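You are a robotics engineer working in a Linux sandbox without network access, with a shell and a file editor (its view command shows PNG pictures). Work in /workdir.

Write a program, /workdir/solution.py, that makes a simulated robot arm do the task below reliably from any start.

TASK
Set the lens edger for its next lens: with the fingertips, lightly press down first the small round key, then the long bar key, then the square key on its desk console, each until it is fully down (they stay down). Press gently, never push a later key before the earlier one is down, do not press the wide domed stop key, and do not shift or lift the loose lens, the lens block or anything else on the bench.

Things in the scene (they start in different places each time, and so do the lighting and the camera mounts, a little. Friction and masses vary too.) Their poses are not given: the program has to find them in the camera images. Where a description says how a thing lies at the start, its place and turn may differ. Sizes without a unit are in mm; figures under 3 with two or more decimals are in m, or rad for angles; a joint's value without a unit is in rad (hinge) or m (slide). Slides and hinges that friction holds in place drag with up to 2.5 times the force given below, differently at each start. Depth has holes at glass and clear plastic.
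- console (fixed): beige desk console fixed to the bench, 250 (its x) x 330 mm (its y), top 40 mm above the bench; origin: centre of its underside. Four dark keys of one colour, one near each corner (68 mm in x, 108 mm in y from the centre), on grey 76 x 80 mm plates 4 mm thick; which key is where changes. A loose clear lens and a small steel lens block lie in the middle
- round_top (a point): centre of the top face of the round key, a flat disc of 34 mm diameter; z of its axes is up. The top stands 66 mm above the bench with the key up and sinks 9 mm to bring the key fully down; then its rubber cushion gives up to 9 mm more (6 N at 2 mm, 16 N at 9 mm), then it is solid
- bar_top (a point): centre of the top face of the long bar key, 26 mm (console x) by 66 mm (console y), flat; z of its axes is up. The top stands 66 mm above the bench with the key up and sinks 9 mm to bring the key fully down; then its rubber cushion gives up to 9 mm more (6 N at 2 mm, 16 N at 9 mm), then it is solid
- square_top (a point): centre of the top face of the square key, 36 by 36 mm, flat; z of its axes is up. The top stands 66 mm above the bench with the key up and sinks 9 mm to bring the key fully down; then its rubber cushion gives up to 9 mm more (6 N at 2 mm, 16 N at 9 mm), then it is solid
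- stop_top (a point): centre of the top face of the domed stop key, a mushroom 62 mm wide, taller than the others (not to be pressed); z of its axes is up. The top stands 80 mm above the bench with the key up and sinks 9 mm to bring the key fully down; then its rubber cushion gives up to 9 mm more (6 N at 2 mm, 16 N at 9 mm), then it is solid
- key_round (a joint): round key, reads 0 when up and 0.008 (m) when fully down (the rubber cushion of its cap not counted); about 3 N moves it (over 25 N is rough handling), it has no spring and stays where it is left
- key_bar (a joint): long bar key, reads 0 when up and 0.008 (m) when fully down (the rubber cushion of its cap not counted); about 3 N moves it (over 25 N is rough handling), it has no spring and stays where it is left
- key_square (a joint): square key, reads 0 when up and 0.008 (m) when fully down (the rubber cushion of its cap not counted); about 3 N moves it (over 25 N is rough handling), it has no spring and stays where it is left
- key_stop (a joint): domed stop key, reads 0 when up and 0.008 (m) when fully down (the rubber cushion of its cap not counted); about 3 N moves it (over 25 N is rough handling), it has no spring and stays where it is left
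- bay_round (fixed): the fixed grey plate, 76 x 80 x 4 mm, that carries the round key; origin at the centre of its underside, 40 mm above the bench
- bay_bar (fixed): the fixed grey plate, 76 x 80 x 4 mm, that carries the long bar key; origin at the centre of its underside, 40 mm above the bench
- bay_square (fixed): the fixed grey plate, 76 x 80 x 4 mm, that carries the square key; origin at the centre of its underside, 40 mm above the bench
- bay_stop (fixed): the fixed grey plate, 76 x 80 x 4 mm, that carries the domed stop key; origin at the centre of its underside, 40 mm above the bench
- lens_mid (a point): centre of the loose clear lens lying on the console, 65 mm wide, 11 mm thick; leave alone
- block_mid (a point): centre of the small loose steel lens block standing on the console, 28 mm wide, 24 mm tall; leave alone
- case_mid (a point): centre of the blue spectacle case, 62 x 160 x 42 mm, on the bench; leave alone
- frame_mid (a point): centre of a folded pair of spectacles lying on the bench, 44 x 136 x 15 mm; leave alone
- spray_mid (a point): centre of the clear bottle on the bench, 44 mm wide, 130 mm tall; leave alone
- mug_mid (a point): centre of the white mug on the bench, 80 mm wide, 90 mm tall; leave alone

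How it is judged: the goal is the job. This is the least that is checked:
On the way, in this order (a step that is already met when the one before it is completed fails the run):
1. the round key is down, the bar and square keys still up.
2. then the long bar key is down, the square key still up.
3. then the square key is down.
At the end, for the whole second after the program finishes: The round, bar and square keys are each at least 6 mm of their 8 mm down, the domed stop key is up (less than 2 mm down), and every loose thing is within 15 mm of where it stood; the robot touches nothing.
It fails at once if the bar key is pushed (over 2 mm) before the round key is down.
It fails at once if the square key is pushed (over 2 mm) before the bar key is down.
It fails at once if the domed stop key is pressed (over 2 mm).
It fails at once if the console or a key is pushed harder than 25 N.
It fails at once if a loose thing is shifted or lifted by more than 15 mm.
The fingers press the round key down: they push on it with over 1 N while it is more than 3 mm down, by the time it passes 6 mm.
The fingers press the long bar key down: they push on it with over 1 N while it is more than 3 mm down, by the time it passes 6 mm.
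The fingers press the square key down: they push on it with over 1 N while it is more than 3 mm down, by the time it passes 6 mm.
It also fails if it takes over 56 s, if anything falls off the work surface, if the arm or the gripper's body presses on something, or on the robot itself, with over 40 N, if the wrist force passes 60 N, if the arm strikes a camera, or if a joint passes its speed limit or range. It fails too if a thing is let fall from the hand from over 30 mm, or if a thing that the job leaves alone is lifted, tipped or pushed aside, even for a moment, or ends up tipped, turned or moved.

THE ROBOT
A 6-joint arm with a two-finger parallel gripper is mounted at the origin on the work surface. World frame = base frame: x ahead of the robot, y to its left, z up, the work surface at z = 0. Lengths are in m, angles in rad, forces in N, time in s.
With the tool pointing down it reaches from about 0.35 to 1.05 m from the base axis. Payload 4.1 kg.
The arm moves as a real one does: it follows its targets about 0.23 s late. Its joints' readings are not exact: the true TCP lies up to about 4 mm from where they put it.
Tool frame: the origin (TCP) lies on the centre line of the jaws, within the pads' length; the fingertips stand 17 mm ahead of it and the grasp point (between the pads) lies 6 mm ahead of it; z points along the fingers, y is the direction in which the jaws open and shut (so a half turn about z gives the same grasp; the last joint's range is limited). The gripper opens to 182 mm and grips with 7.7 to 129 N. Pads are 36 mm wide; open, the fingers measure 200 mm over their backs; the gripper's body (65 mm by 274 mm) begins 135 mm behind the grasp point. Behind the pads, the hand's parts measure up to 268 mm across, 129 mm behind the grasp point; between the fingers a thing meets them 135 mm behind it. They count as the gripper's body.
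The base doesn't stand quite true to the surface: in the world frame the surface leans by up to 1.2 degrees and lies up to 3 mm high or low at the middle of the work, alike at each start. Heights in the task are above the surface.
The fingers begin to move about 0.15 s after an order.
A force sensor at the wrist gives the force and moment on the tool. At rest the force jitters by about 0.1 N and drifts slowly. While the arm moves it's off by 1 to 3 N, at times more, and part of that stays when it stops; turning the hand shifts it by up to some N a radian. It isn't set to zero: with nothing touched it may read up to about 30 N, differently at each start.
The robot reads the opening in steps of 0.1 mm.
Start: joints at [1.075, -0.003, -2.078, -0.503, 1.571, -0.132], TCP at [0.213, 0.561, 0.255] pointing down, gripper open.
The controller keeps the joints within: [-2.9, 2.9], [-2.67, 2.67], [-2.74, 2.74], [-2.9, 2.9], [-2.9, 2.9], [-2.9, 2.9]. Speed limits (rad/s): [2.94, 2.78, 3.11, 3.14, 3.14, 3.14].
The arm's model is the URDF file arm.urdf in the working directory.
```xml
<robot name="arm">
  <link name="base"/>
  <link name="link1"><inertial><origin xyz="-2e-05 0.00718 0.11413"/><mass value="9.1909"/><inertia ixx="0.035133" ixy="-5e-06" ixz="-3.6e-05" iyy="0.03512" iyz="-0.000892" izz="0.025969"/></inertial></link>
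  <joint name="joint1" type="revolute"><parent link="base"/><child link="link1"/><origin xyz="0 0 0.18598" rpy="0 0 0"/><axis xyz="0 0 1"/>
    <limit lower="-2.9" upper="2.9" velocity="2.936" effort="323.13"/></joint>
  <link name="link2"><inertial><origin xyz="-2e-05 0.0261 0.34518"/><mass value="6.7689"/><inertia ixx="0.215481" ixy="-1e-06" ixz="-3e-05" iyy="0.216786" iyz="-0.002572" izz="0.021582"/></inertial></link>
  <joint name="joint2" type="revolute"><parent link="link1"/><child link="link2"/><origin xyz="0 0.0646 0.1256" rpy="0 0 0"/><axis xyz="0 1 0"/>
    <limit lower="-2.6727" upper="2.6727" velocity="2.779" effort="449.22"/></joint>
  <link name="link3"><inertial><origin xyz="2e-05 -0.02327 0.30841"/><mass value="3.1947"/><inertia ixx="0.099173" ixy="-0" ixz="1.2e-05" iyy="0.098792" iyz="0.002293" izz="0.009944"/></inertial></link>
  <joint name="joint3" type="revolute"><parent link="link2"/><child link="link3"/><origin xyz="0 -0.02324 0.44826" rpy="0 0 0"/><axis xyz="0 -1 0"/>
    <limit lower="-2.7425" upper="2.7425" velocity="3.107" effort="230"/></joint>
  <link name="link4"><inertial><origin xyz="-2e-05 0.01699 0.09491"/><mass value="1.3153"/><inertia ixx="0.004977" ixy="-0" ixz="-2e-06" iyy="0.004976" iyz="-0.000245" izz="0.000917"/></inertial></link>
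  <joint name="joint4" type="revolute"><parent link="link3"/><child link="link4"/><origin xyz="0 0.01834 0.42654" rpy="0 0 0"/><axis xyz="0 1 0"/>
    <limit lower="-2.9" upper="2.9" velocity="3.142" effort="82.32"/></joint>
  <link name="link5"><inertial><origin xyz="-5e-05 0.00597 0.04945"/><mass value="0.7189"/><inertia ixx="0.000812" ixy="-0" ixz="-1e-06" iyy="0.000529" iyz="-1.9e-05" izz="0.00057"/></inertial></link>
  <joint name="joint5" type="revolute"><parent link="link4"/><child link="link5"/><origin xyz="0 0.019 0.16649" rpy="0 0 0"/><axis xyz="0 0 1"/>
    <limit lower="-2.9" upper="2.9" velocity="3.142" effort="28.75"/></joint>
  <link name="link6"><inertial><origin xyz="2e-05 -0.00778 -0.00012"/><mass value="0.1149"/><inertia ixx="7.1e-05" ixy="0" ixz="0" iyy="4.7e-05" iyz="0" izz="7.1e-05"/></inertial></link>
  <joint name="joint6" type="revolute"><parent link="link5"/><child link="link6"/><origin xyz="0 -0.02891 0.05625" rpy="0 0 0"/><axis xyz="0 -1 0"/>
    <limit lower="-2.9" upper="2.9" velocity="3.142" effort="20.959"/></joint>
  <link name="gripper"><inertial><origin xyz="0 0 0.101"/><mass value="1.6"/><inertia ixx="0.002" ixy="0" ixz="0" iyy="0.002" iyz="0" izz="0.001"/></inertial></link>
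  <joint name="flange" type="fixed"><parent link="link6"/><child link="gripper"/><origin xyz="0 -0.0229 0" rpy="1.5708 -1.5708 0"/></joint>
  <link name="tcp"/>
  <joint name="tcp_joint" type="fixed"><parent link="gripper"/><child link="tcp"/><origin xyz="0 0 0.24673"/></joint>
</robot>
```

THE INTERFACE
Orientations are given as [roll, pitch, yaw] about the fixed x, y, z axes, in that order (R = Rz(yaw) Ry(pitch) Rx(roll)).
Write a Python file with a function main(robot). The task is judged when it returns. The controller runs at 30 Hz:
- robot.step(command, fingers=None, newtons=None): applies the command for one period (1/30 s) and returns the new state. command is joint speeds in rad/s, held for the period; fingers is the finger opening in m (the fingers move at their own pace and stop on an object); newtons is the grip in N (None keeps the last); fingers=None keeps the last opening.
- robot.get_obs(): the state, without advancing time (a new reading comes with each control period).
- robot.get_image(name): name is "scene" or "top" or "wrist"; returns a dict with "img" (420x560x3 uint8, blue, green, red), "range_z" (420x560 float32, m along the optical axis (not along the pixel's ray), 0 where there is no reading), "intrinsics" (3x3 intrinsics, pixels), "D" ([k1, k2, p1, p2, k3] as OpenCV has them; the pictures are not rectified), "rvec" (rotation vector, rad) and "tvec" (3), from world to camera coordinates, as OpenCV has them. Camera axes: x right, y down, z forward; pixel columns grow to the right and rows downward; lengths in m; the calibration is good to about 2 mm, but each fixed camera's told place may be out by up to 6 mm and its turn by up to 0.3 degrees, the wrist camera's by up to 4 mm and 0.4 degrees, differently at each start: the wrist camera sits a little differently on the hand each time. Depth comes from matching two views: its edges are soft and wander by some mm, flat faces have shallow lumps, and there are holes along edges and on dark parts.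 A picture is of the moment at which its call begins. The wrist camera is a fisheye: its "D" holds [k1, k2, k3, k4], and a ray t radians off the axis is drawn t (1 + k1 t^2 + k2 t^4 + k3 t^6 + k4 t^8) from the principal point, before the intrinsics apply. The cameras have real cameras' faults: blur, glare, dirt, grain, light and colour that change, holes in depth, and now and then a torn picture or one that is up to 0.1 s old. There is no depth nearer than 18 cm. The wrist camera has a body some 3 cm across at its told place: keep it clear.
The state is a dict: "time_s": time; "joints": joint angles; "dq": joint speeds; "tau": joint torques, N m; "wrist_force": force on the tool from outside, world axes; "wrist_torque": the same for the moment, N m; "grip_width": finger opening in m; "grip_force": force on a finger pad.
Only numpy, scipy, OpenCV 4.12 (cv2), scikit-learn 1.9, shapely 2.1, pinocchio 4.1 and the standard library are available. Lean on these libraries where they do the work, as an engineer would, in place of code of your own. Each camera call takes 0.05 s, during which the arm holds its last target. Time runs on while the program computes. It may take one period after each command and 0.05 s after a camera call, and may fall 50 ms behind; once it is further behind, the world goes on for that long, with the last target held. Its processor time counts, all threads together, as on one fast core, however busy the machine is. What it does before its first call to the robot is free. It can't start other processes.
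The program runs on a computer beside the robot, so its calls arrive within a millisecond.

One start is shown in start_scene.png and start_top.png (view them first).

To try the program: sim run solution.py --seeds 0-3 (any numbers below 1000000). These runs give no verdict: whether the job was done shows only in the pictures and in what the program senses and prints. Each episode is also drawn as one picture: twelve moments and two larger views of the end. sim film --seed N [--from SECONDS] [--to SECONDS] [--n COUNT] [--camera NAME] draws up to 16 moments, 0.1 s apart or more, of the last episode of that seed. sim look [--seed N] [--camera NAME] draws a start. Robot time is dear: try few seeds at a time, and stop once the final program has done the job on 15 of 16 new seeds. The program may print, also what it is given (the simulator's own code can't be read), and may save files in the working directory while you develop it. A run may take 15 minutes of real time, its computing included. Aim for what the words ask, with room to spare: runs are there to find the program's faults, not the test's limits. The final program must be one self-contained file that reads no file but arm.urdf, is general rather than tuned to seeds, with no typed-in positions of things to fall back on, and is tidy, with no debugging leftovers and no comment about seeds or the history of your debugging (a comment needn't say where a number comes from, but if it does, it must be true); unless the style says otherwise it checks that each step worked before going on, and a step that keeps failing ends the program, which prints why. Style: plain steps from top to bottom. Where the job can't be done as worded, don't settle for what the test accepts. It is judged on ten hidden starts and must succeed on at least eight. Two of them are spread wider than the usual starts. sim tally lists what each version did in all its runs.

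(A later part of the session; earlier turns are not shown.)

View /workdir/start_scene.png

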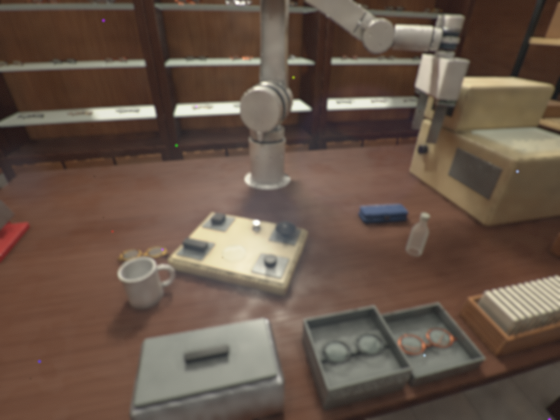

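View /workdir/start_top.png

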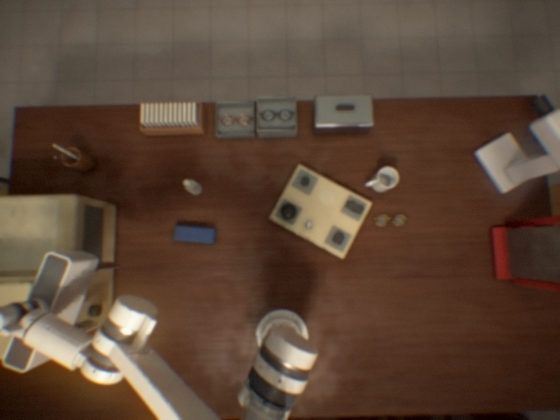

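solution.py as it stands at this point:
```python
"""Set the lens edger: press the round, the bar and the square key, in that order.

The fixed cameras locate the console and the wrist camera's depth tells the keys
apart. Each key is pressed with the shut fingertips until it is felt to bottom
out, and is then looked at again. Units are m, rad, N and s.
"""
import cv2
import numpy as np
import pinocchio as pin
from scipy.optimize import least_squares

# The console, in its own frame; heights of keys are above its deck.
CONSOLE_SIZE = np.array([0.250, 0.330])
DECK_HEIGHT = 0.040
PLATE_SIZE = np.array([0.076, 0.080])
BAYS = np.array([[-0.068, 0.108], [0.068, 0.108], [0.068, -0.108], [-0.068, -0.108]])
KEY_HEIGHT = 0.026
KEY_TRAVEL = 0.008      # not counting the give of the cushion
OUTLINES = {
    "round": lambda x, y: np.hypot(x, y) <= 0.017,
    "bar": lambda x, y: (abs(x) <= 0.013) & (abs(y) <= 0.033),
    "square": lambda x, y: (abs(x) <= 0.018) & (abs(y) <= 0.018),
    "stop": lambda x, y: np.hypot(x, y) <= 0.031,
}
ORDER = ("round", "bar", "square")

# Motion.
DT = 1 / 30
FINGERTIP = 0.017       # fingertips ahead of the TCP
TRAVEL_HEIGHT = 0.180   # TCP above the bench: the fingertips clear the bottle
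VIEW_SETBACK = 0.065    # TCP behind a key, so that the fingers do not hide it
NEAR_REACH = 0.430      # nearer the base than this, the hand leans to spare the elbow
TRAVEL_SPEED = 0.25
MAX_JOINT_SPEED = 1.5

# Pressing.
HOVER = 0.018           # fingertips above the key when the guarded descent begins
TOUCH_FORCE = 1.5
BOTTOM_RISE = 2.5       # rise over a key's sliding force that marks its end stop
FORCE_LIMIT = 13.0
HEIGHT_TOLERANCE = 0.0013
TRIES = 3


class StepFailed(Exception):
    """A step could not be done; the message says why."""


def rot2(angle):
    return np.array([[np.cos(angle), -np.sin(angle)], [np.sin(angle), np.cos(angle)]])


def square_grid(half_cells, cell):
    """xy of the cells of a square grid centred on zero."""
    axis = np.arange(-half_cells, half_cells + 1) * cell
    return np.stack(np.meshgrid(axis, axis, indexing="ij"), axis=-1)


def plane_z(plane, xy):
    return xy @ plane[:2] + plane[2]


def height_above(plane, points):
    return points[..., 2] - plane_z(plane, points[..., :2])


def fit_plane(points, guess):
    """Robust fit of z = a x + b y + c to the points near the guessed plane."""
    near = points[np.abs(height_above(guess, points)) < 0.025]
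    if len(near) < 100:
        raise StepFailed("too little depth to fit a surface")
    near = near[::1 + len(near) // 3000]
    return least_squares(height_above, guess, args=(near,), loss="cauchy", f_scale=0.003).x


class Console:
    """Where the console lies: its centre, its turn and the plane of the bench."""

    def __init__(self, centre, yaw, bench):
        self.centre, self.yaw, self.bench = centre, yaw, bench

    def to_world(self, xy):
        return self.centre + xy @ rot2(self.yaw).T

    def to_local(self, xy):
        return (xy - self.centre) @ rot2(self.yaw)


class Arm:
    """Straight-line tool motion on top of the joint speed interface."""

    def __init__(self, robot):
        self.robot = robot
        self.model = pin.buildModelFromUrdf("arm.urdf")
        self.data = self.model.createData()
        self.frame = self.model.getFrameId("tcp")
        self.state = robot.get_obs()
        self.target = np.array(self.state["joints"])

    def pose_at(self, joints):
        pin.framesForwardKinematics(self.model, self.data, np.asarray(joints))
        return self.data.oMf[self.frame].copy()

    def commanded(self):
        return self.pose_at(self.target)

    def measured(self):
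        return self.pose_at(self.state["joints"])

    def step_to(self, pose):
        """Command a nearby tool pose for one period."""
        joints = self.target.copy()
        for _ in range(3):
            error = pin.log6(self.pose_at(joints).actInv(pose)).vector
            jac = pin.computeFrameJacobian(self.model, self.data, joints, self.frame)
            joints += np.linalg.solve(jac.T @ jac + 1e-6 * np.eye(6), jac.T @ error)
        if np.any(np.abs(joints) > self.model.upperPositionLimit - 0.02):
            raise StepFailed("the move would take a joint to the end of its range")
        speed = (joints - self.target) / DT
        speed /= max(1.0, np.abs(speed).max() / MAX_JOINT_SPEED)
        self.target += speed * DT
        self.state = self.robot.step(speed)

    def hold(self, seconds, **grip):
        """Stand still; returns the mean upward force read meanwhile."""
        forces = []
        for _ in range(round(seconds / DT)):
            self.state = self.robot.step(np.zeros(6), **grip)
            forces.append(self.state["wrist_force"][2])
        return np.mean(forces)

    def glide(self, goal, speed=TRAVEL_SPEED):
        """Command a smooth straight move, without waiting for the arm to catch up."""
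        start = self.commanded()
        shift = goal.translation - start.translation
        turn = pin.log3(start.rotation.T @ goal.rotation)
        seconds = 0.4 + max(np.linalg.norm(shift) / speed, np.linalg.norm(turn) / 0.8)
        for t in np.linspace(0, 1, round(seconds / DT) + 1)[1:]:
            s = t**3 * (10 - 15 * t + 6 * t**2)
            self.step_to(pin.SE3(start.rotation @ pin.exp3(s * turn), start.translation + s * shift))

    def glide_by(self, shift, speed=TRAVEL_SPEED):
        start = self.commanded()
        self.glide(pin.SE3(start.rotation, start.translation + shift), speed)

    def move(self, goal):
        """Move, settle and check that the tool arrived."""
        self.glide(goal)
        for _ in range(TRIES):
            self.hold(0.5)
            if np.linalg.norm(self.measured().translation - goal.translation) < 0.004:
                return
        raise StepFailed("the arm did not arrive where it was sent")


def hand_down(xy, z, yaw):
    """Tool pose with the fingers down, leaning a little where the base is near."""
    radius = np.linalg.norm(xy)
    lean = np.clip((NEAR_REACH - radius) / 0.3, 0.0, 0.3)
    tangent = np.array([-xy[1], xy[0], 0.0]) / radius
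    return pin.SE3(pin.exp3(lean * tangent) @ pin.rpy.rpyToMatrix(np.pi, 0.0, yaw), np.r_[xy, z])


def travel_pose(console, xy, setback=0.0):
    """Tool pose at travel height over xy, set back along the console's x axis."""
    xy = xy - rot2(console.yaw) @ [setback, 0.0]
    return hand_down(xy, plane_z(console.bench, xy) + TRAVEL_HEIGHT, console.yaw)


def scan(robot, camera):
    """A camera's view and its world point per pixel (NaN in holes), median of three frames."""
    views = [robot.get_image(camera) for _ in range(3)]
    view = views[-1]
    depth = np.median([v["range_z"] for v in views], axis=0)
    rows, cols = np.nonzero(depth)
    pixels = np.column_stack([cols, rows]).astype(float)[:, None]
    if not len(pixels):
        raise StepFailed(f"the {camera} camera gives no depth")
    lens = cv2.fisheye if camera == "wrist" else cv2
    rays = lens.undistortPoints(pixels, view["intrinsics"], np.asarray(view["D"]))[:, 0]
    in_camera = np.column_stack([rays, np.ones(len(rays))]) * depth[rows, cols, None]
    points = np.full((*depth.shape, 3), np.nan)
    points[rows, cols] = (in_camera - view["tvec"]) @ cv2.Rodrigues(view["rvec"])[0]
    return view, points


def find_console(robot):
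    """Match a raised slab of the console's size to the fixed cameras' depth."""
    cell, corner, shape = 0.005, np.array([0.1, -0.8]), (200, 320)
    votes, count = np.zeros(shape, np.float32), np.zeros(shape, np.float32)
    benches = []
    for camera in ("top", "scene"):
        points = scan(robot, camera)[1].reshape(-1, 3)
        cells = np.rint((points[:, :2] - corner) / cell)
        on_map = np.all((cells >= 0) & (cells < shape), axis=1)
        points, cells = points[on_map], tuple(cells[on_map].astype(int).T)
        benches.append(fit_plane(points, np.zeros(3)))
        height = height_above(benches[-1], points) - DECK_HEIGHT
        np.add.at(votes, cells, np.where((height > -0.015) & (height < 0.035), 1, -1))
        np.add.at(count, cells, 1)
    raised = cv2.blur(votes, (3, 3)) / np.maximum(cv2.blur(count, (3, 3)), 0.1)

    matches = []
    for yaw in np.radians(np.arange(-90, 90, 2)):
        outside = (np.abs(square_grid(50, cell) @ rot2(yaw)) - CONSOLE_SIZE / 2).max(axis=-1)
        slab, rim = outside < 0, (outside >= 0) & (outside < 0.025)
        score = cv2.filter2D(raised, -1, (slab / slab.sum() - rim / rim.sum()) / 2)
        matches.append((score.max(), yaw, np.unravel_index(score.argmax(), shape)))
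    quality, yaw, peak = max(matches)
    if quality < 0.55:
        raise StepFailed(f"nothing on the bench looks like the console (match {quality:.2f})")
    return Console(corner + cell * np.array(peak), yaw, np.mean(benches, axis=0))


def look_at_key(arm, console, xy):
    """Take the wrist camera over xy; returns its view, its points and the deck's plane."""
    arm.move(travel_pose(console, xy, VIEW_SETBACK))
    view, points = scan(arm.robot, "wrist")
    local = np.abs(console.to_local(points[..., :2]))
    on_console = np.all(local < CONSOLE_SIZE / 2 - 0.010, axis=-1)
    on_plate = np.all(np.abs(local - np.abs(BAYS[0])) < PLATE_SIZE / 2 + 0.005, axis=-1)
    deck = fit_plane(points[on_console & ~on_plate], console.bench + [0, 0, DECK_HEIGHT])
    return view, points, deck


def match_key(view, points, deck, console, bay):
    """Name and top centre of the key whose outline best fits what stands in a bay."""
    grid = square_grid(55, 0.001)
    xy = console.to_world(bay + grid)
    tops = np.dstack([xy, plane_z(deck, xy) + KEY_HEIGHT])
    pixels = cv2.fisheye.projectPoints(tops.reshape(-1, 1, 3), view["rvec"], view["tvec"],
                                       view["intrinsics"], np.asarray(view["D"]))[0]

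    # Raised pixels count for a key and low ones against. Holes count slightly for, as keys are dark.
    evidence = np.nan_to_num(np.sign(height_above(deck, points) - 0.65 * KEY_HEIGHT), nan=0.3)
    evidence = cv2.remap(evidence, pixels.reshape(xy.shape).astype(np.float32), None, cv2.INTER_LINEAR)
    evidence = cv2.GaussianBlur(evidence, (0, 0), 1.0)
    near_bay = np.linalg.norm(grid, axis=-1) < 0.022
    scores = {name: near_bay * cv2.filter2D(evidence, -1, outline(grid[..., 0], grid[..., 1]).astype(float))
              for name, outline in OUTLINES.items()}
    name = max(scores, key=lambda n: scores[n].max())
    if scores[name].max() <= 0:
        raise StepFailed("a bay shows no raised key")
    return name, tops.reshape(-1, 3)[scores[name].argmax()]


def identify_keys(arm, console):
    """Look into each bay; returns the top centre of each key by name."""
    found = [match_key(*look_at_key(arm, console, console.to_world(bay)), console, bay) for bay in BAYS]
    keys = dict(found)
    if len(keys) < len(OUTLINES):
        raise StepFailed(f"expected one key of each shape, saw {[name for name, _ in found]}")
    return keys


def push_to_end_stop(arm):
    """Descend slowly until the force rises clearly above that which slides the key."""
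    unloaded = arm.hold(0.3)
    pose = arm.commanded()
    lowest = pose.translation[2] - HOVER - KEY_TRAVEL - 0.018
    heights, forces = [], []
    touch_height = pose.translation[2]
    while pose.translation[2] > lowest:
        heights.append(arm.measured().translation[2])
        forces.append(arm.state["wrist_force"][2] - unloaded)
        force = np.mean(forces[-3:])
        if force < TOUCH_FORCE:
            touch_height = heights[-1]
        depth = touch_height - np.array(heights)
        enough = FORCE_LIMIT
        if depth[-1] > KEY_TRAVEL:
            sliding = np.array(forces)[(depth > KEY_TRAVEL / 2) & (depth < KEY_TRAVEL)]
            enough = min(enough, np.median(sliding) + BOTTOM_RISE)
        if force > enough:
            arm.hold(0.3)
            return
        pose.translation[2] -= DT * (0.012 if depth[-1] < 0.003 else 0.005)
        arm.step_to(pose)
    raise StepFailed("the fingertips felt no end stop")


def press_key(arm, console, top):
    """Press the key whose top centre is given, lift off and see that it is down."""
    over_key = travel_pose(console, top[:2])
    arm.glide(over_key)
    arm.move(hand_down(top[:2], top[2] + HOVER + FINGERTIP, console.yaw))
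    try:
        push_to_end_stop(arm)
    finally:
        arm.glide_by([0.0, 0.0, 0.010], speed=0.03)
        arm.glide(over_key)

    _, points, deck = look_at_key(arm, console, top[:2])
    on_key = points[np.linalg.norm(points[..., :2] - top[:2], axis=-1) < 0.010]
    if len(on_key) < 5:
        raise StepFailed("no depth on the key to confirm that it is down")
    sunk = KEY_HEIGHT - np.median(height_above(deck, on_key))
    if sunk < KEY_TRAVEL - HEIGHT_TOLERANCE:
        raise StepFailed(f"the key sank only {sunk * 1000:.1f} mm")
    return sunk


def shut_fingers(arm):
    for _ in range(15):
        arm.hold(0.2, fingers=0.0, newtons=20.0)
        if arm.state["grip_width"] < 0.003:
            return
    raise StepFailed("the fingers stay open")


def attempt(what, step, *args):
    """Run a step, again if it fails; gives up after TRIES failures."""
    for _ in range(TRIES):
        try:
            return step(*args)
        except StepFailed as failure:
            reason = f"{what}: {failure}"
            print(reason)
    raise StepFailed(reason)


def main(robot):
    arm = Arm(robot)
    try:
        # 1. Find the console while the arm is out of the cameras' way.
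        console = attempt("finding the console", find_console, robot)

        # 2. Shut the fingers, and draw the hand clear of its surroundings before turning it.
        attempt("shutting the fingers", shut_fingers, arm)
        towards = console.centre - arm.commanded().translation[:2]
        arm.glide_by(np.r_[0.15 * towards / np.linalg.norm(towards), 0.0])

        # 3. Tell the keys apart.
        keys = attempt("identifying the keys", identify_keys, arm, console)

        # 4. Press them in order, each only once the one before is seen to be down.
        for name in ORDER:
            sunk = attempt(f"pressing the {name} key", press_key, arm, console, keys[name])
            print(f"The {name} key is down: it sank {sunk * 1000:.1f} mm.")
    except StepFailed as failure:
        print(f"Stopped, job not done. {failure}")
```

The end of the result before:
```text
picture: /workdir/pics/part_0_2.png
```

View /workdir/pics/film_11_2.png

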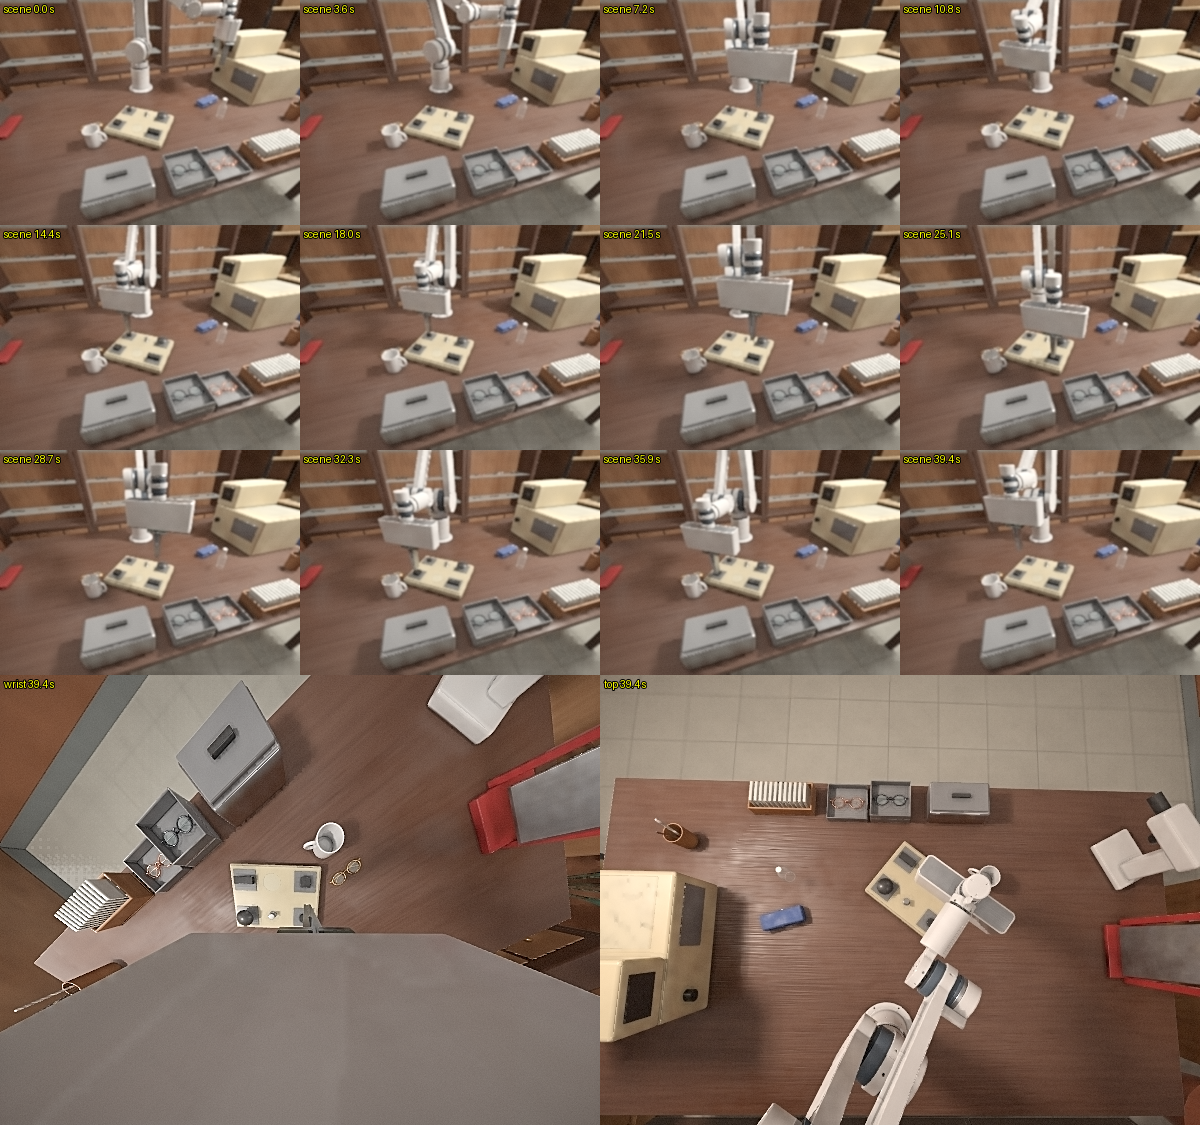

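```bash
cd /workdir; python3 - <<'E'
s=open('solution.py').read()
s=s.replace('import cv2\n','from itertools import permutations\n\nimport cv2\n',1)
s=s.replace('"""Name and top centre of the key whose outline best fits what stands in a bay."""','"""Fit each outline to the key in a bay; returns {name: (matched area in mm^2, top centre)}."""')
s=s.replace("0.65 * KEY_HEIGHT","0.6 * KEY_HEIGHT")
a=s.index("    name = max(scores");b=s.index("def push_to_end_stop")
s=s[:a]+'''    return {name: (score.max(), tops.reshape(-1, 3)[score.argmax()]) for name, score in scores.items()}


def identify_keys(arm, console):
    """Look into each bay and share out the four names; returns each key's top centre by name."""
    fits = [match_key(*look_at_key(arm, console, console.to_world(bay)), console, bay) for bay in BAYS]

    def areas(names):
        return [fit[name][0] for fit, name in zip(fits, names)]

    runner_up, best = sorted(permutations(OUTLINES), key=lambda names: sum(areas(names)))[-2:]
    if min(areas(best)) < MATCH_MARGIN:
        raise StepFailed("a bay shows no raised key")
    if sum(areas(best)) - sum(areas(runner_up)) < MATCH_MARGIN:
        raise StepFailed(f"cannot tell {best} from {runner_up}")
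    return {name: fit[name][1] for fit, name in zip(fits, best)}


'''+s[b:]
s=s.replace('ORDER = ("round", "bar", "square")','ORDER = ("round", "bar", "square")\nMATCH_MARGIN = 150      # mm^2 of matched outline by which the best naming must win')
s=s.replace("for _ in range(15):","for _ in range(20):")
open('solution.py','w').write(s)
E
sim run solution.py --seeds 100-103
```

```text
seed 100: ran (40.4 s, 0.38 s of it while the program computed)
  peaks (forces smoothed over 0.04 s; joint_speed as a share of its limit): {'wrist_N': 12.43, 'joint_speed': 0.23}
  printed:
    The round key is down: it sank 7.5 mm.
    The bar key is down: it sank 7.7 mm.
    The square key is down: it sank 7.6 mm.
seed 101: ran (40.6 s, 0.32 s of it while the program computed)
  peaks (forces smoothed over 0.04 s; joint_speed as a share of its limit): {'wrist_N': 12.72, 'joint_speed': 0.24}
  printed:
    The round key is down: it sank 7.9 mm.
    The bar key is down: it sank 7.7 mm.
    The square key is down: it sank 7.7 mm.
seed 102: ran (38.78 s, 0.33 s of it while the program computed)
  peaks (forces smoothed over 0.04 s; joint_speed as a share of its limit): {'wrist_N': 13.35, 'joint_speed': 0.25}
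  printed:
    The round key is down: it sank 8.2 mm.
    The bar key is down: it sank 7.9 mm.
    The square key is down: it sank 7.8 mm.
seed 103: ran (40.11 s, 0.36 s of it while the program computed)
  peaks (forces smoothed over 0.04 s; joint_speed as a share of its limit): {'wrist_N': 13.09, 'joint_speed': 0.35}
  printed:
    The round key is down: it sank 8.1 mm.
    The bar key is down: it sank 8.2 mm.
    The square key is down: it sank 7.7 mm.
seed 100 drawn, picture: /workdir/pics/film_15_100.png
seed 101 drawn, picture: /workdir/pics/film_15_101.png
seed 102 drawn, picture: /workdir/pics/film_15_102.png
seed 103 drawn, picture: /workdir/pics/film_15_103.png
4 run
```

```bash
cd /workdir; sim run solution.py --seeds 104-109
```

View /workdir/pics/film_15_102.png

```bash
cd /workdir; sim film --seed 102 --from 16.5 --to 34.5 --n 3 --camera wrist
```

```text
seed 104: ran (40.71 s, 0.33 s of it while the program computed)
  peaks (forces smoothed over 0.04 s; joint_speed as a share of its limit): {'wrist_N': 12.84, 'joint_speed': 0.24}
  printed:
    The round key is down: it sank 7.8 mm.
    The bar key is down: it sank 7.9 mm.
    The square key is down: it sank 7.9 mm.
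seed 105: ran (40.58 s, 0.33 s of it while the program computed)
  peaks (forces smoothed over 0.04 s; joint_speed as a share of its limit): {'wrist_N': 13.17, 'joint_speed': 0.27}
  printed:
    The round key is down: it sank 8.1 mm.
    The bar key is down: it sank 7.9 mm.
    The square key is down: it sank 7.9 mm.
seed 106: ran (40.23 s, 0.31 s of it while the program computed)
  peaks (forces smoothed over 0.04 s; joint_speed as a share of its limit): {'wrist_N': 12.65, 'joint_speed': 0.27}
  printed:
    The round key is down: it sank 7.7 mm.
    The bar key is down: it sank 7.7 mm.
    The square key is down: it sank 7.8 mm.
seed 107: ran (39.62 s, 0.33 s of it while the program computed)
  peaks (forces smoothed over 0.04 s; joint_speed as a share of its limit): {'wrist_N': 13.33, 'joint_speed': 0.24}
  printed:
    The round key is down: it sank 7.9 mm.
    The bar key is down: it sank 8.0 mm.
    The square key is down: it sank 8.0 mm.
seed 108: ran (38.67 s, 0.32 s of it while the program computed)
  peaks (forces smoothed over 0.04 s; joint_speed as a share of its limit): {'wrist_N': 12.18, 'joint_speed': 0.27}
  printed:
    The round key is down: it sank 7.7 mm.
    The bar key is down: it sank 8.2 mm.
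    The square key is down: it sank 7.8 mm.
seed 109: ran (40.14 s, 0.33 s of it while the program computed)
  peaks (forces smoothed over 0.04 s; joint_speed as a share of its limit): {'wrist_N': 11.69, 'joint_speed': 0.25}
  printed:
    The round key is down: it sank 7.8 mm.
    The bar key is down: it sank 8.4 mm.
    The square key is down: it sank 8.0 mm.
seed 104 drawn, picture: /workdir/pics/film_21_104.png
seed 105 drawn, picture: /workdir/pics/film_21_105.png
seed 106 drawn, picture: /workdir/pics/film_21_106.png
seed 107 drawn, picture: /workdir/pics/film_21_107.png
seed 108 drawn, picture: /workdir/pics/film_21_108.png
seed 109 drawn, picture: /workdir/pics/film_21_109.png
6 run
```

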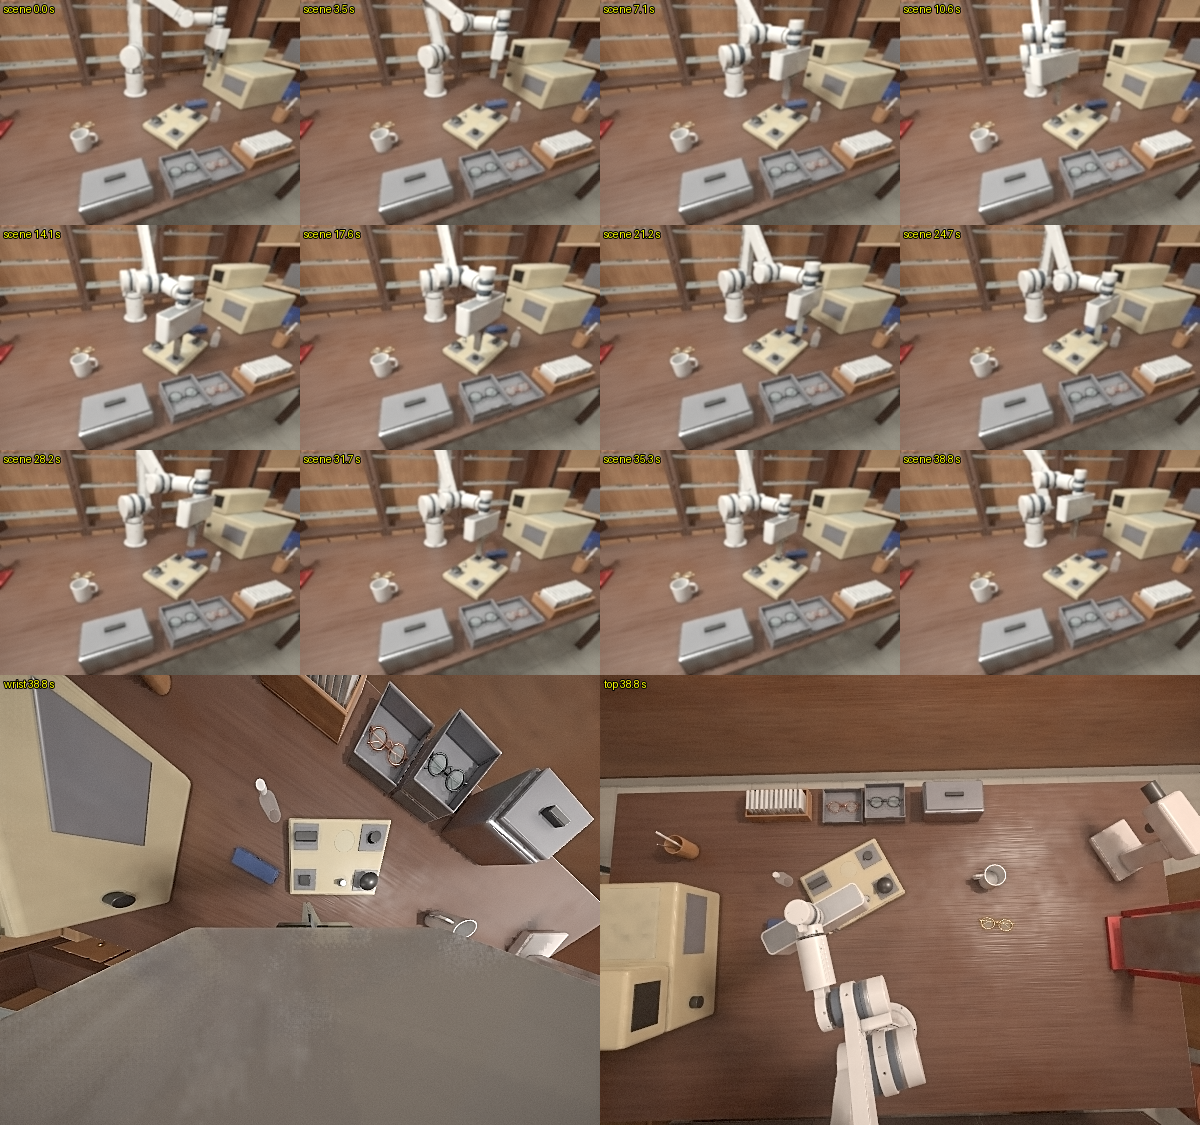

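```text
picture: /workdir/pics/part_1_102.png
```

```bash
cd /workdir; sim run solution.py --seeds 110-115; sim tally; python3 - <<'E'
import cv2,glob,numpy as np
T=[]
for s in range(100,116):
    im=cv2.imread(glob.glob(f'pics/film_*_{s}.png')[0])[800:935,205:405]
    im=cv2.resize(im,None,fx=2.2,fy=2.2,interpolation=cv2.INTER_CUBIC);cv2.putText(im,str(s),(4,20),0,.6,(0,255,255),2);T.append(im)
cv2.imwrite('d/v.png',np.vstack([np.hstack(T[i:i+4]) for i in range(0,16,4)]))
E
cat solution.py
```

View /workdir/d/v.png

```text
seed 110: ran (40.35 s, 0.37 s of it while the program computed)
  peaks (forces smoothed over 0.04 s; joint_speed as a share of its limit): {'wrist_N': 13.15, 'joint_speed': 0.2}
  printed:
    The round key is down: it sank 7.9 mm.
    The bar key is down: it sank 7.9 mm.
    The square key is down: it sank 7.7 mm.
seed 111: ran (40.64 s, 0.33 s of it while the program computed)
  peaks (forces smoothed over 0.04 s; joint_speed as a share of its limit): {'wrist_N': 14.25, 'joint_speed': 0.3}
  printed:
    The round key is down: it sank 8.0 mm.
    The bar key is down: it sank 7.7 mm.
    The square key is down: it sank 8.0 mm.
seed 112: ran (40.23 s, 0.31 s of it while the program computed)
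  peaks (forces smoothed over 0.04 s; joint_speed as a share of its limit): {'wrist_N': 13.29, 'joint_speed': 0.28}
  printed:
    The round key is down: it sank 7.8 mm.
    The bar key is down: it sank 8.8 mm.
    The square key is down: it sank 8.1 mm.
seed 113: ran (40.52 s, 0.37 s of it while the program computed)
  peaks (forces smoothed over 0.04 s; joint_speed as a share of its limit): {'wrist_N': 13.82, 'joint_speed': 0.28}
  printed:
    The round key is down: it sank 8.4 mm.
    The bar key is down: it sank 8.4 mm.
    The square key is down: it sank 8.2 mm.
seed 114: ran (40.17 s, 0.32 s of it while the program computed)
  peaks (forces smoothed over 0.04 s; joint_speed as a share of its limit): {'wrist_N': 13.28, 'joint_speed': 0.29}
  printed:
    The round key is down: it sank 8.1 mm.
    The bar key is down: it sank 7.7 mm.
    The square key is down: it sank 7.9 mm.
seed 115: ran (39.64 s, 0.33 s of it while the program computed)
  peaks (forces smoothed over 0.04 s; joint_speed as a share of its limit): {'wrist_N': 13.87, 'joint_speed': 0.23}
  printed:
    The round key is down: it sank 7.5 mm.
    The bar key is down: it sank 7.5 mm.
    The square key is down: it sank 7.3 mm.
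seed 110 drawn, picture: /workdir/pics/film_27_110.png
seed 111 drawn, picture: /workdir/pics/film_27_111.png
seed 112 drawn, picture: /workdir/pics/film_27_112.png
seed 113 drawn, picture: /workdir/pics/film_27_113.png
seed 114 drawn, picture: /workdir/pics/film_27_114.png
seed 115 drawn, picture: /workdir/pics/film_27_115.png
6 run
version 1, cap0.py: 3 runs, on seeds 0-2; peak wrist force 0 N, highest fall 0 mm, largest shift of a thing to be left alone 0 mm
version 2, cap1.py: 4 runs, on seeds 5-8; peak wrist force 2 N, highest fall 0 mm, largest shift of a thing to be left alone 0 mm
version 3, dev.py: 4 runs, on seeds 0-3; peak wrist force 13 N, highest fall 0 mm, largest shift of a thing to be left alone 0 mm
version 4, solution.py as it stands: 16 runs, on seeds 100-115; peak wrist force 14 N, highest fall 0 mm, largest shift of a thing to be left alone 0 mm
"""Set the lens edger: press the round, the bar and the square key, in that order.

The fixed cameras locate the console and the wrist camera's depth tells the keys
apart. Each key is pressed with the shut fingertips until it is felt to bottom
out, and is then looked at again. Units are m, rad, N and s.
"""
from itertools import permutations

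import cv2
import numpy as np
import pinocchio as pin
from scipy.optimize import least_squares

# The console, in its own frame; heights of keys are above its deck.
CONSOLE_SIZE = np.array([0.250, 0.330])
DECK_HEIGHT = 0.040
PLATE_SIZE = np.array([0.076, 0.080])
BAYS = np.array([[-0.068, 0.108], [0.068, 0.108], [0.068, -0.108], [-0.068, -0.108]])
KEY_HEIGHT = 0.026
KEY_TRAVEL = 0.008      # not counting the give of the cushion
OUTLINES = {
    "round": lambda x, y: np.hypot(x, y) <= 0.017,
    "bar": lambda x, y: (abs(x) <= 0.013) & (abs(y) <= 0.033),
    "square": lambda x, y: (abs(x) <= 0.018) & (abs(y) <= 0.018),
    "stop": lambda x, y: np.hypot(x, y) <= 0.031,
}
ORDER = ("round", "bar", "square")
MATCH_MARGIN = 150      # mm^2 of matched outline by which the best naming must win

# Motion.
DT = 1 / 30
FINGERTIP = 0.017       # fingertips ahead of the TCP
TRAVEL_HEIGHT = 0.180   # TCP above the bench: the fingertips clear the bottle
VIEW_SETBACK = 0.065    # TCP behind a key, so that the fingers do not hide it
NEAR_REACH = 0.430      # nearer the base than this, the hand leans to spare the elbow
TRAVEL_SPEED = 0.25
MAX_JOINT_SPEED = 1.5

# Pressing.
HOVER = 0.018           # fingertips above the key when the guarded descent begins
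TOUCH_FORCE = 1.5
BOTTOM_RISE = 2.5       # rise over a key's sliding force that marks its end stop
FORCE_LIMIT = 13.0
HEIGHT_TOLERANCE = 0.0013
TRIES = 3


class StepFailed(Exception):
    """A step could not be done; the message says why."""


def rot2(angle):
    return np.array([[np.cos(angle), -np.sin(angle)], [np.sin(angle), np.cos(angle)]])


def square_grid(half_cells, cell):
    """xy of the cells of a square grid centred on zero."""
    axis = np.arange(-half_cells, half_cells + 1) * cell
    return np.stack(np.meshgrid(axis, axis, indexing="ij"), axis=-1)


def plane_z(plane, xy):
    return xy @ plane[:2] + plane[2]


def height_above(plane, points):
    return points[..., 2] - plane_z(plane, points[..., :2])


def fit_plane(points, guess):
    """Robust fit of z = a x + b y + c to the points near the guessed plane."""
    near = points[np.abs(height_above(guess, points)) < 0.025]
    if len(near) < 100:
        raise StepFailed("too little depth to fit a surface")
    near = near[::1 + len(near) // 3000]
    return least_squares(height_above, guess, args=(near,), loss="cauchy", f_scale=0.003).x


class Console:
    """Where the console lies: its centre, its turn and the plane of the bench."""

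    def __init__(self, centre, yaw, bench):
        self.centre, self.yaw, self.bench = centre, yaw, bench

    def to_world(self, xy):
        return self.centre + xy @ rot2(self.yaw).T

    def to_local(self, xy):
        return (xy - self.centre) @ rot2(self.yaw)


class Arm:
    """Straight-line tool motion on top of the joint speed interface."""

    def __init__(self, robot):
        self.robot = robot
        self.model = pin.buildModelFromUrdf("arm.urdf")
        self.data = self.model.createData()
        self.frame = self.model.getFrameId("tcp")
        self.state = robot.get_obs()
        self.target = np.array(self.state["joints"])

    def pose_at(self, joints):
        pin.framesForwardKinematics(self.model, self.data, np.asarray(joints))
        return self.data.oMf[self.frame].copy()

    def commanded(self):
        return self.pose_at(self.target)

    def measured(self):
        return self.pose_at(self.state["joints"])

    def step_to(self, pose):
        """Command a nearby tool pose for one period."""
        joints = self.target.copy()
        for _ in range(3):
            error = pin.log6(self.pose_at(joints).actInv(pose)).vector
            jac = pin.computeFrameJacobian(self.model, self.data, joints, self.frame)
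            joints += np.linalg.solve(jac.T @ jac + 1e-6 * np.eye(6), jac.T @ error)
        if np.any(np.abs(joints) > self.model.upperPositionLimit - 0.02):
            raise StepFailed("the move would take a joint to the end of its range")
        speed = (joints - self.target) / DT
        speed /= max(1.0, np.abs(speed).max() / MAX_JOINT_SPEED)
        self.target += speed * DT
        self.state = self.robot.step(speed)

    def hold(self, seconds, **grip):
        """Stand still; returns the mean upward force read meanwhile."""
        forces = []
        for _ in range(round(seconds / DT)):
            self.state = self.robot.step(np.zeros(6), **grip)
            forces.append(self.state["wrist_force"][2])
        return np.mean(forces)

    def glide(self, goal, speed=TRAVEL_SPEED):
        """Command a smooth straight move, without waiting for the arm to catch up."""
        start = self.commanded()
        shift = goal.translation - start.translation
        turn = pin.log3(start.rotation.T @ goal.rotation)
        seconds = 0.4 + max(np.linalg.norm(shift) / speed, np.linalg.norm(turn) / 0.8)
        for t in np.linspace(0, 1, round(seconds / DT) + 1)[1:]:
            s = t**3 * (10 - 15 * t + 6 * t**2)
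            self.step_to(pin.SE3(start.rotation @ pin.exp3(s * turn), start.translation + s * shift))

    def glide_by(self, shift, speed=TRAVEL_SPEED):
        start = self.commanded()
        self.glide(pin.SE3(start.rotation, start.translation + shift), speed)

    def move(self, goal):
        """Move, settle and check that the tool arrived."""
        self.glide(goal)
        for _ in range(TRIES):
            self.hold(0.5)
            if np.linalg.norm(self.measured().translation - goal.translation) < 0.004:
                return
        raise StepFailed("the arm did not arrive where it was sent")


def hand_down(xy, z, yaw):
    """Tool pose with the fingers down, leaning a little where the base is near."""
    radius = np.linalg.norm(xy)
    lean = np.clip((NEAR_REACH - radius) / 0.3, 0.0, 0.3)
    tangent = np.array([-xy[1], xy[0], 0.0]) / radius
    return pin.SE3(pin.exp3(lean * tangent) @ pin.rpy.rpyToMatrix(np.pi, 0.0, yaw), np.r_[xy, z])


def travel_pose(console, xy, setback=0.0):
    """Tool pose at travel height over xy, set back along the console's x axis."""
    xy = xy - rot2(console.yaw) @ [setback, 0.0]
    return hand_down(xy, plane_z(console.bench, xy) + TRAVEL_HEIGHT, console.yaw)


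def scan(robot, camera):
    """A camera's view and its world point per pixel (NaN in holes), median of three frames."""
    views = [robot.get_image(camera) for _ in range(3)]
    view = views[-1]
    depth = np.median([v["range_z"] for v in views], axis=0)
    rows, cols = np.nonzero(depth)
    pixels = np.column_stack([cols, rows]).astype(float)[:, None]
    if not len(pixels):
        raise StepFailed(f"the {camera} camera gives no depth")
    lens = cv2.fisheye if camera == "wrist" else cv2
    rays = lens.undistortPoints(pixels, view["intrinsics"], np.asarray(view["D"]))[:, 0]
    in_camera = np.column_stack([rays, np.ones(len(rays))]) * depth[rows, cols, None]
    points = np.full((*depth.shape, 3), np.nan)
    points[rows, cols] = (in_camera - view["tvec"]) @ cv2.Rodrigues(view["rvec"])[0]
    return view, points


def find_console(robot):
    """Match a raised slab of the console's size to the fixed cameras' depth."""
    cell, corner, shape = 0.005, np.array([0.1, -0.8]), (200, 320)
    votes, count = np.zeros(shape, np.float32), np.zeros(shape, np.float32)
    benches = []
    for camera in ("top", "scene"):
        points = scan(robot, camera)[1].reshape(-1, 3)
        cells = np.rint((points[:, :2] - corner) / cell)
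        on_map = np.all((cells >= 0) & (cells < shape), axis=1)
        points, cells = points[on_map], tuple(cells[on_map].astype(int).T)
        benches.append(fit_plane(points, np.zeros(3)))
        height = height_above(benches[-1], points) - DECK_HEIGHT
        np.add.at(votes, cells, np.where((height > -0.015) & (height < 0.035), 1, -1))
        np.add.at(count, cells, 1)
    raised = cv2.blur(votes, (3, 3)) / np.maximum(cv2.blur(count, (3, 3)), 0.1)

    matches = []
    for yaw in np.radians(np.arange(-90, 90, 2)):
        outside = (np.abs(square_grid(50, cell) @ rot2(yaw)) - CONSOLE_SIZE / 2).max(axis=-1)
        slab, rim = outside < 0, (outside >= 0) & (outside < 0.025)
        score = cv2.filter2D(raised, -1, (slab / slab.sum() - rim / rim.sum()) / 2)
        matches.append((score.max(), yaw, np.unravel_index(score.argmax(), shape)))
    quality, yaw, peak = max(matches)
    if quality < 0.55:
        raise StepFailed(f"nothing on the bench looks like the console (match {quality:.2f})")
    return Console(corner + cell * np.array(peak), yaw, np.mean(benches, axis=0))


def look_at_key(arm, console, xy):
    """Take the wrist camera over xy; returns its view, its points and the deck's plane."""
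    arm.move(travel_pose(console, xy, VIEW_SETBACK))
    view, points = scan(arm.robot, "wrist")
    local = np.abs(console.to_local(points[..., :2]))
    on_console = np.all(local < CONSOLE_SIZE / 2 - 0.010, axis=-1)
    on_plate = np.all(np.abs(local - np.abs(BAYS[0])) < PLATE_SIZE / 2 + 0.005, axis=-1)
    deck = fit_plane(points[on_console & ~on_plate], console.bench + [0, 0, DECK_HEIGHT])
    return view, points, deck


def match_key(view, points, deck, console, bay):
    """Fit each outline to the key in a bay; returns {name: (matched area in mm^2, top centre)}."""
    grid = square_grid(55, 0.001)
    xy = console.to_world(bay + grid)
    tops = np.dstack([xy, plane_z(deck, xy) + KEY_HEIGHT])
    pixels = cv2.fisheye.projectPoints(tops.reshape(-1, 1, 3), view["rvec"], view["tvec"],
                                       view["intrinsics"], np.asarray(view["D"]))[0]

    # Raised pixels count for a key and low ones against. Holes count slightly for, as keys are dark.
    evidence = np.nan_to_num(np.sign(height_above(deck, points) - 0.6 * KEY_HEIGHT), nan=0.3)
    evidence = cv2.remap(evidence, pixels.reshape(xy.shape).astype(np.float32), None, cv2.INTER_LINEAR)
    evidence = cv2.GaussianBlur(evidence, (0, 0), 1.0)
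    near_bay = np.linalg.norm(grid, axis=-1) < 0.022
    scores = {name: near_bay * cv2.filter2D(evidence, -1, outline(grid[..., 0], grid[..., 1]).astype(float))
              for name, outline in OUTLINES.items()}
    return {name: (score.max(), tops.reshape(-1, 3)[score.argmax()]) for name, score in scores.items()}


def identify_keys(arm, console):
    """Look into each bay and share out the four names; returns each key's top centre by name."""
    fits = [match_key(*look_at_key(arm, console, console.to_world(bay)), console, bay) for bay in BAYS]

    def areas(names):
        return [fit[name][0] for fit, name in zip(fits, names)]

    runner_up, best = sorted(permutations(OUTLINES), key=lambda names: sum(areas(names)))[-2:]
    if min(areas(best)) < MATCH_MARGIN:
        raise StepFailed("a bay shows no raised key")
    if sum(areas(best)) - sum(areas(runner_up)) < MATCH_MARGIN:
        raise StepFailed(f"cannot tell {best} from {runner_up}")
    return {name: fit[name][1] for fit, name in zip(fits, best)}


def push_to_end_stop(arm):
    """Descend slowly until the force rises clearly above that which slides the key."""
    unloaded = arm.hold(0.3)
    pose = arm.commanded()
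    lowest = pose.translation[2] - HOVER - KEY_TRAVEL - 0.018
    heights, forces = [], []
    touch_height = pose.translation[2]
    while pose.translation[2] > lowest:
        heights.append(arm.measured().translation[2])
        forces.append(arm.state["wrist_force"][2] - unloaded)
        force = np.mean(forces[-3:])
        if force < TOUCH_FORCE:
            touch_height = heights[-1]
        depth = touch_height - np.array(heights)
        enough = FORCE_LIMIT
        if depth[-1] > KEY_TRAVEL:
            sliding = np.array(forces)[(depth > KEY_TRAVEL / 2) & (depth < KEY_TRAVEL)]
            enough = min(enough, np.median(sliding) + BOTTOM_RISE)
        if force > enough:
            arm.hold(0.3)
            return
        pose.translation[2] -= DT * (0.012 if depth[-1] < 0.003 else 0.005)
        arm.step_to(pose)
    raise StepFailed("the fingertips felt no end stop")


def press_key(arm, console, top):
    """Press the key whose top centre is given, lift off and see that it is down."""
    over_key = travel_pose(console, top[:2])
    arm.glide(over_key)
    arm.move(hand_down(top[:2], top[2] + HOVER + FINGERTIP, console.yaw))
    try:
        push_to_end_stop(arm)
    finally:
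        arm.glide_by([0.0, 0.0, 0.010], speed=0.03)
        arm.glide(over_key)

    _, points, deck = look_at_key(arm, console, top[:2])
    on_key = points[np.linalg.norm(points[..., :2] - top[:2], axis=-1) < 0.010]
    if len(on_key) < 5:
        raise StepFailed("no depth on the key to confirm that it is down")
    sunk = KEY_HEIGHT - np.median(height_above(deck, on_key))
    if sunk < KEY_TRAVEL - HEIGHT_TOLERANCE:
        raise StepFailed(f"the key sank only {sunk * 1000:.1f} mm")
    return sunk


def shut_fingers(arm):
    for _ in range(20):
        arm.hold(0.2, fingers=0.0, newtons=20.0)
        if arm.state["grip_width"] < 0.003:
            return
    raise StepFailed("the fingers stay open")


def attempt(what, step, *args):
    """Run a step, again if it fails; gives up after TRIES failures."""
    for _ in range(TRIES):
        try:
            return step(*args)
        except StepFailed as failure:
            reason = f"{what}: {failure}"
            print(reason)
    raise StepFailed(reason)


def main(robot):
    arm = Arm(robot)
    try:
        # 1. Find the console while the arm is out of the cameras' way.
        console = attempt("finding the console", find_console, robot)

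        # 2. Shut the fingers, and draw the hand clear of its surroundings before turning it.
        attempt("shutting the fingers", shut_fingers, arm)
        towards = console.centre - arm.commanded().translation[:2]
        arm.glide_by(np.r_[0.15 * towards / np.linalg.norm(towards), 0.0])

        # 3. Tell the keys apart.
        keys = attempt("identifying the keys", identify_keys, arm, console)

        # 4. Press them in order, each only once the one before is seen to be down.
        for name in ORDER:
            sunk = attempt(f"pressing the {name} key", press_key, arm, console, keys[name])
            print(f"The {name} key is down: it sank {sunk * 1000:.1f} mm.")
    except StepFailed as failure:
        print(f"Stopped, job not done. {failure}")
```

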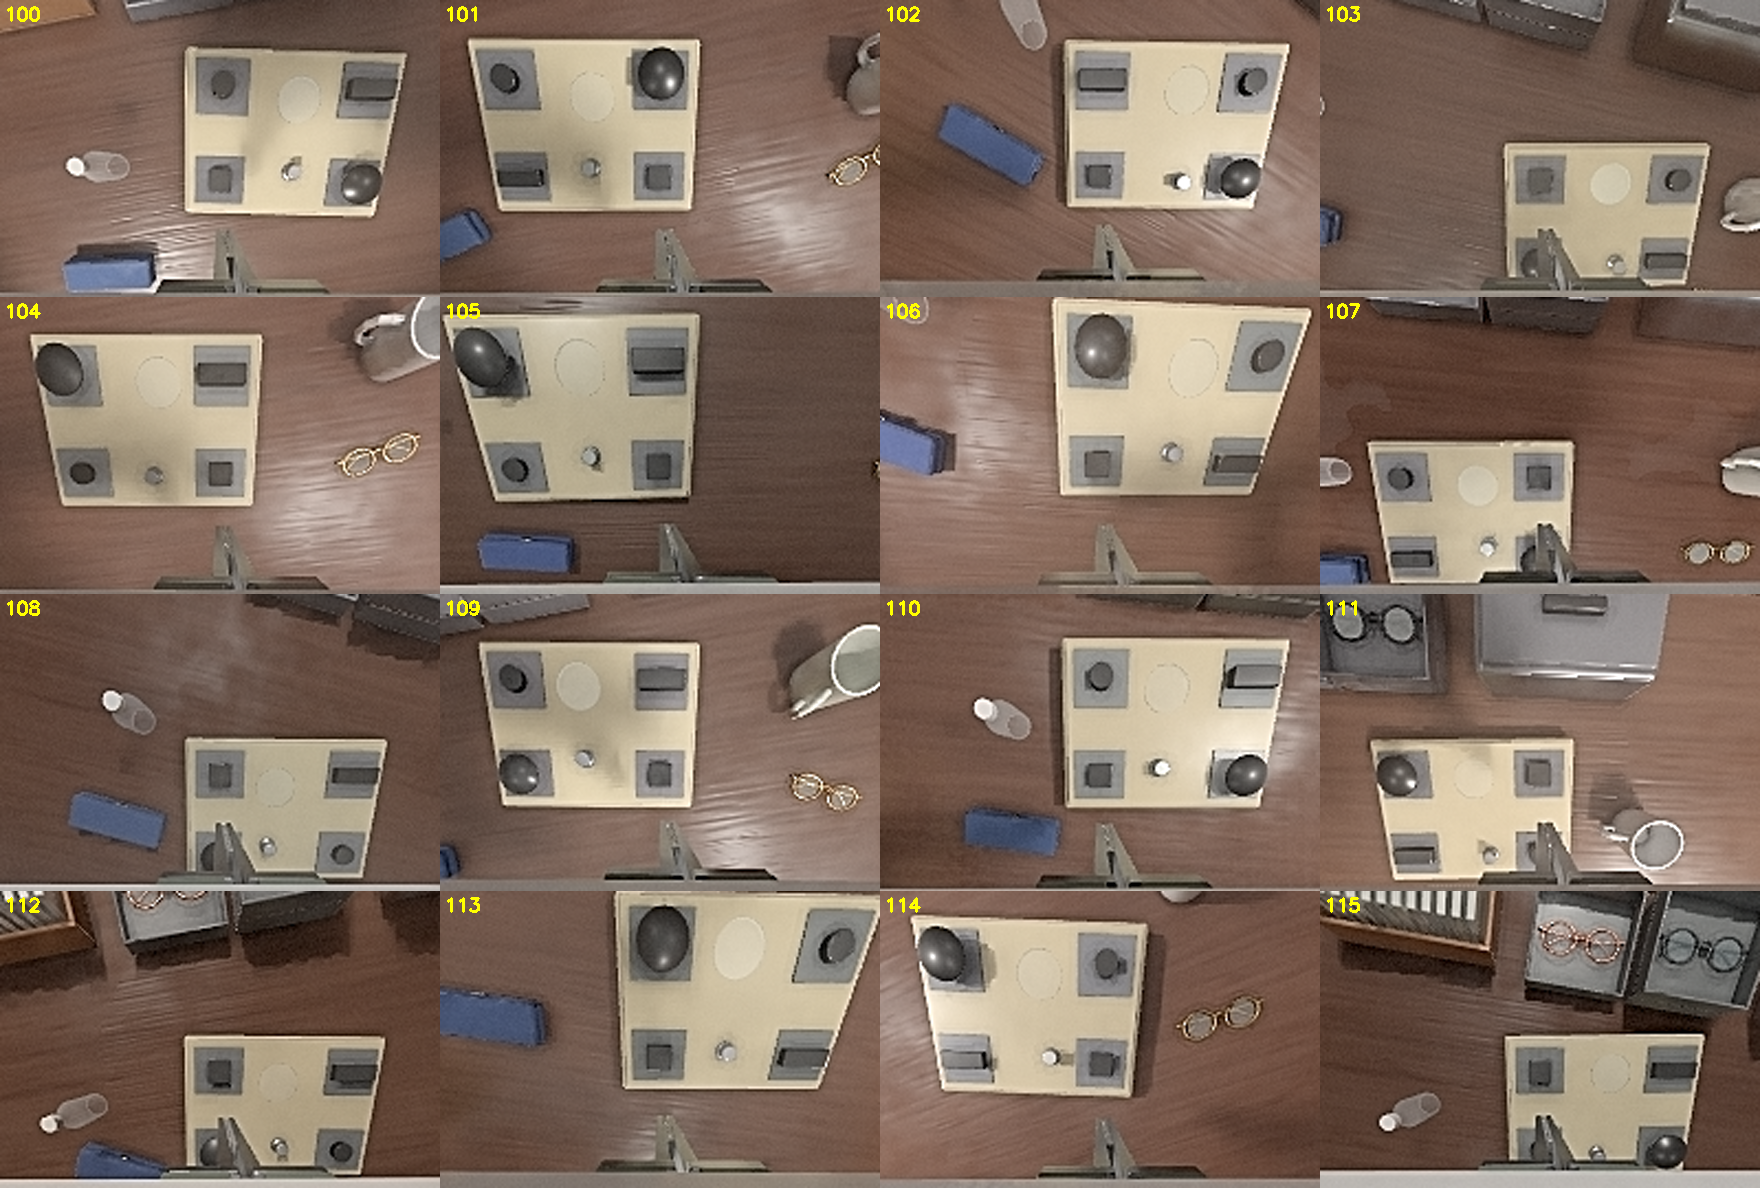

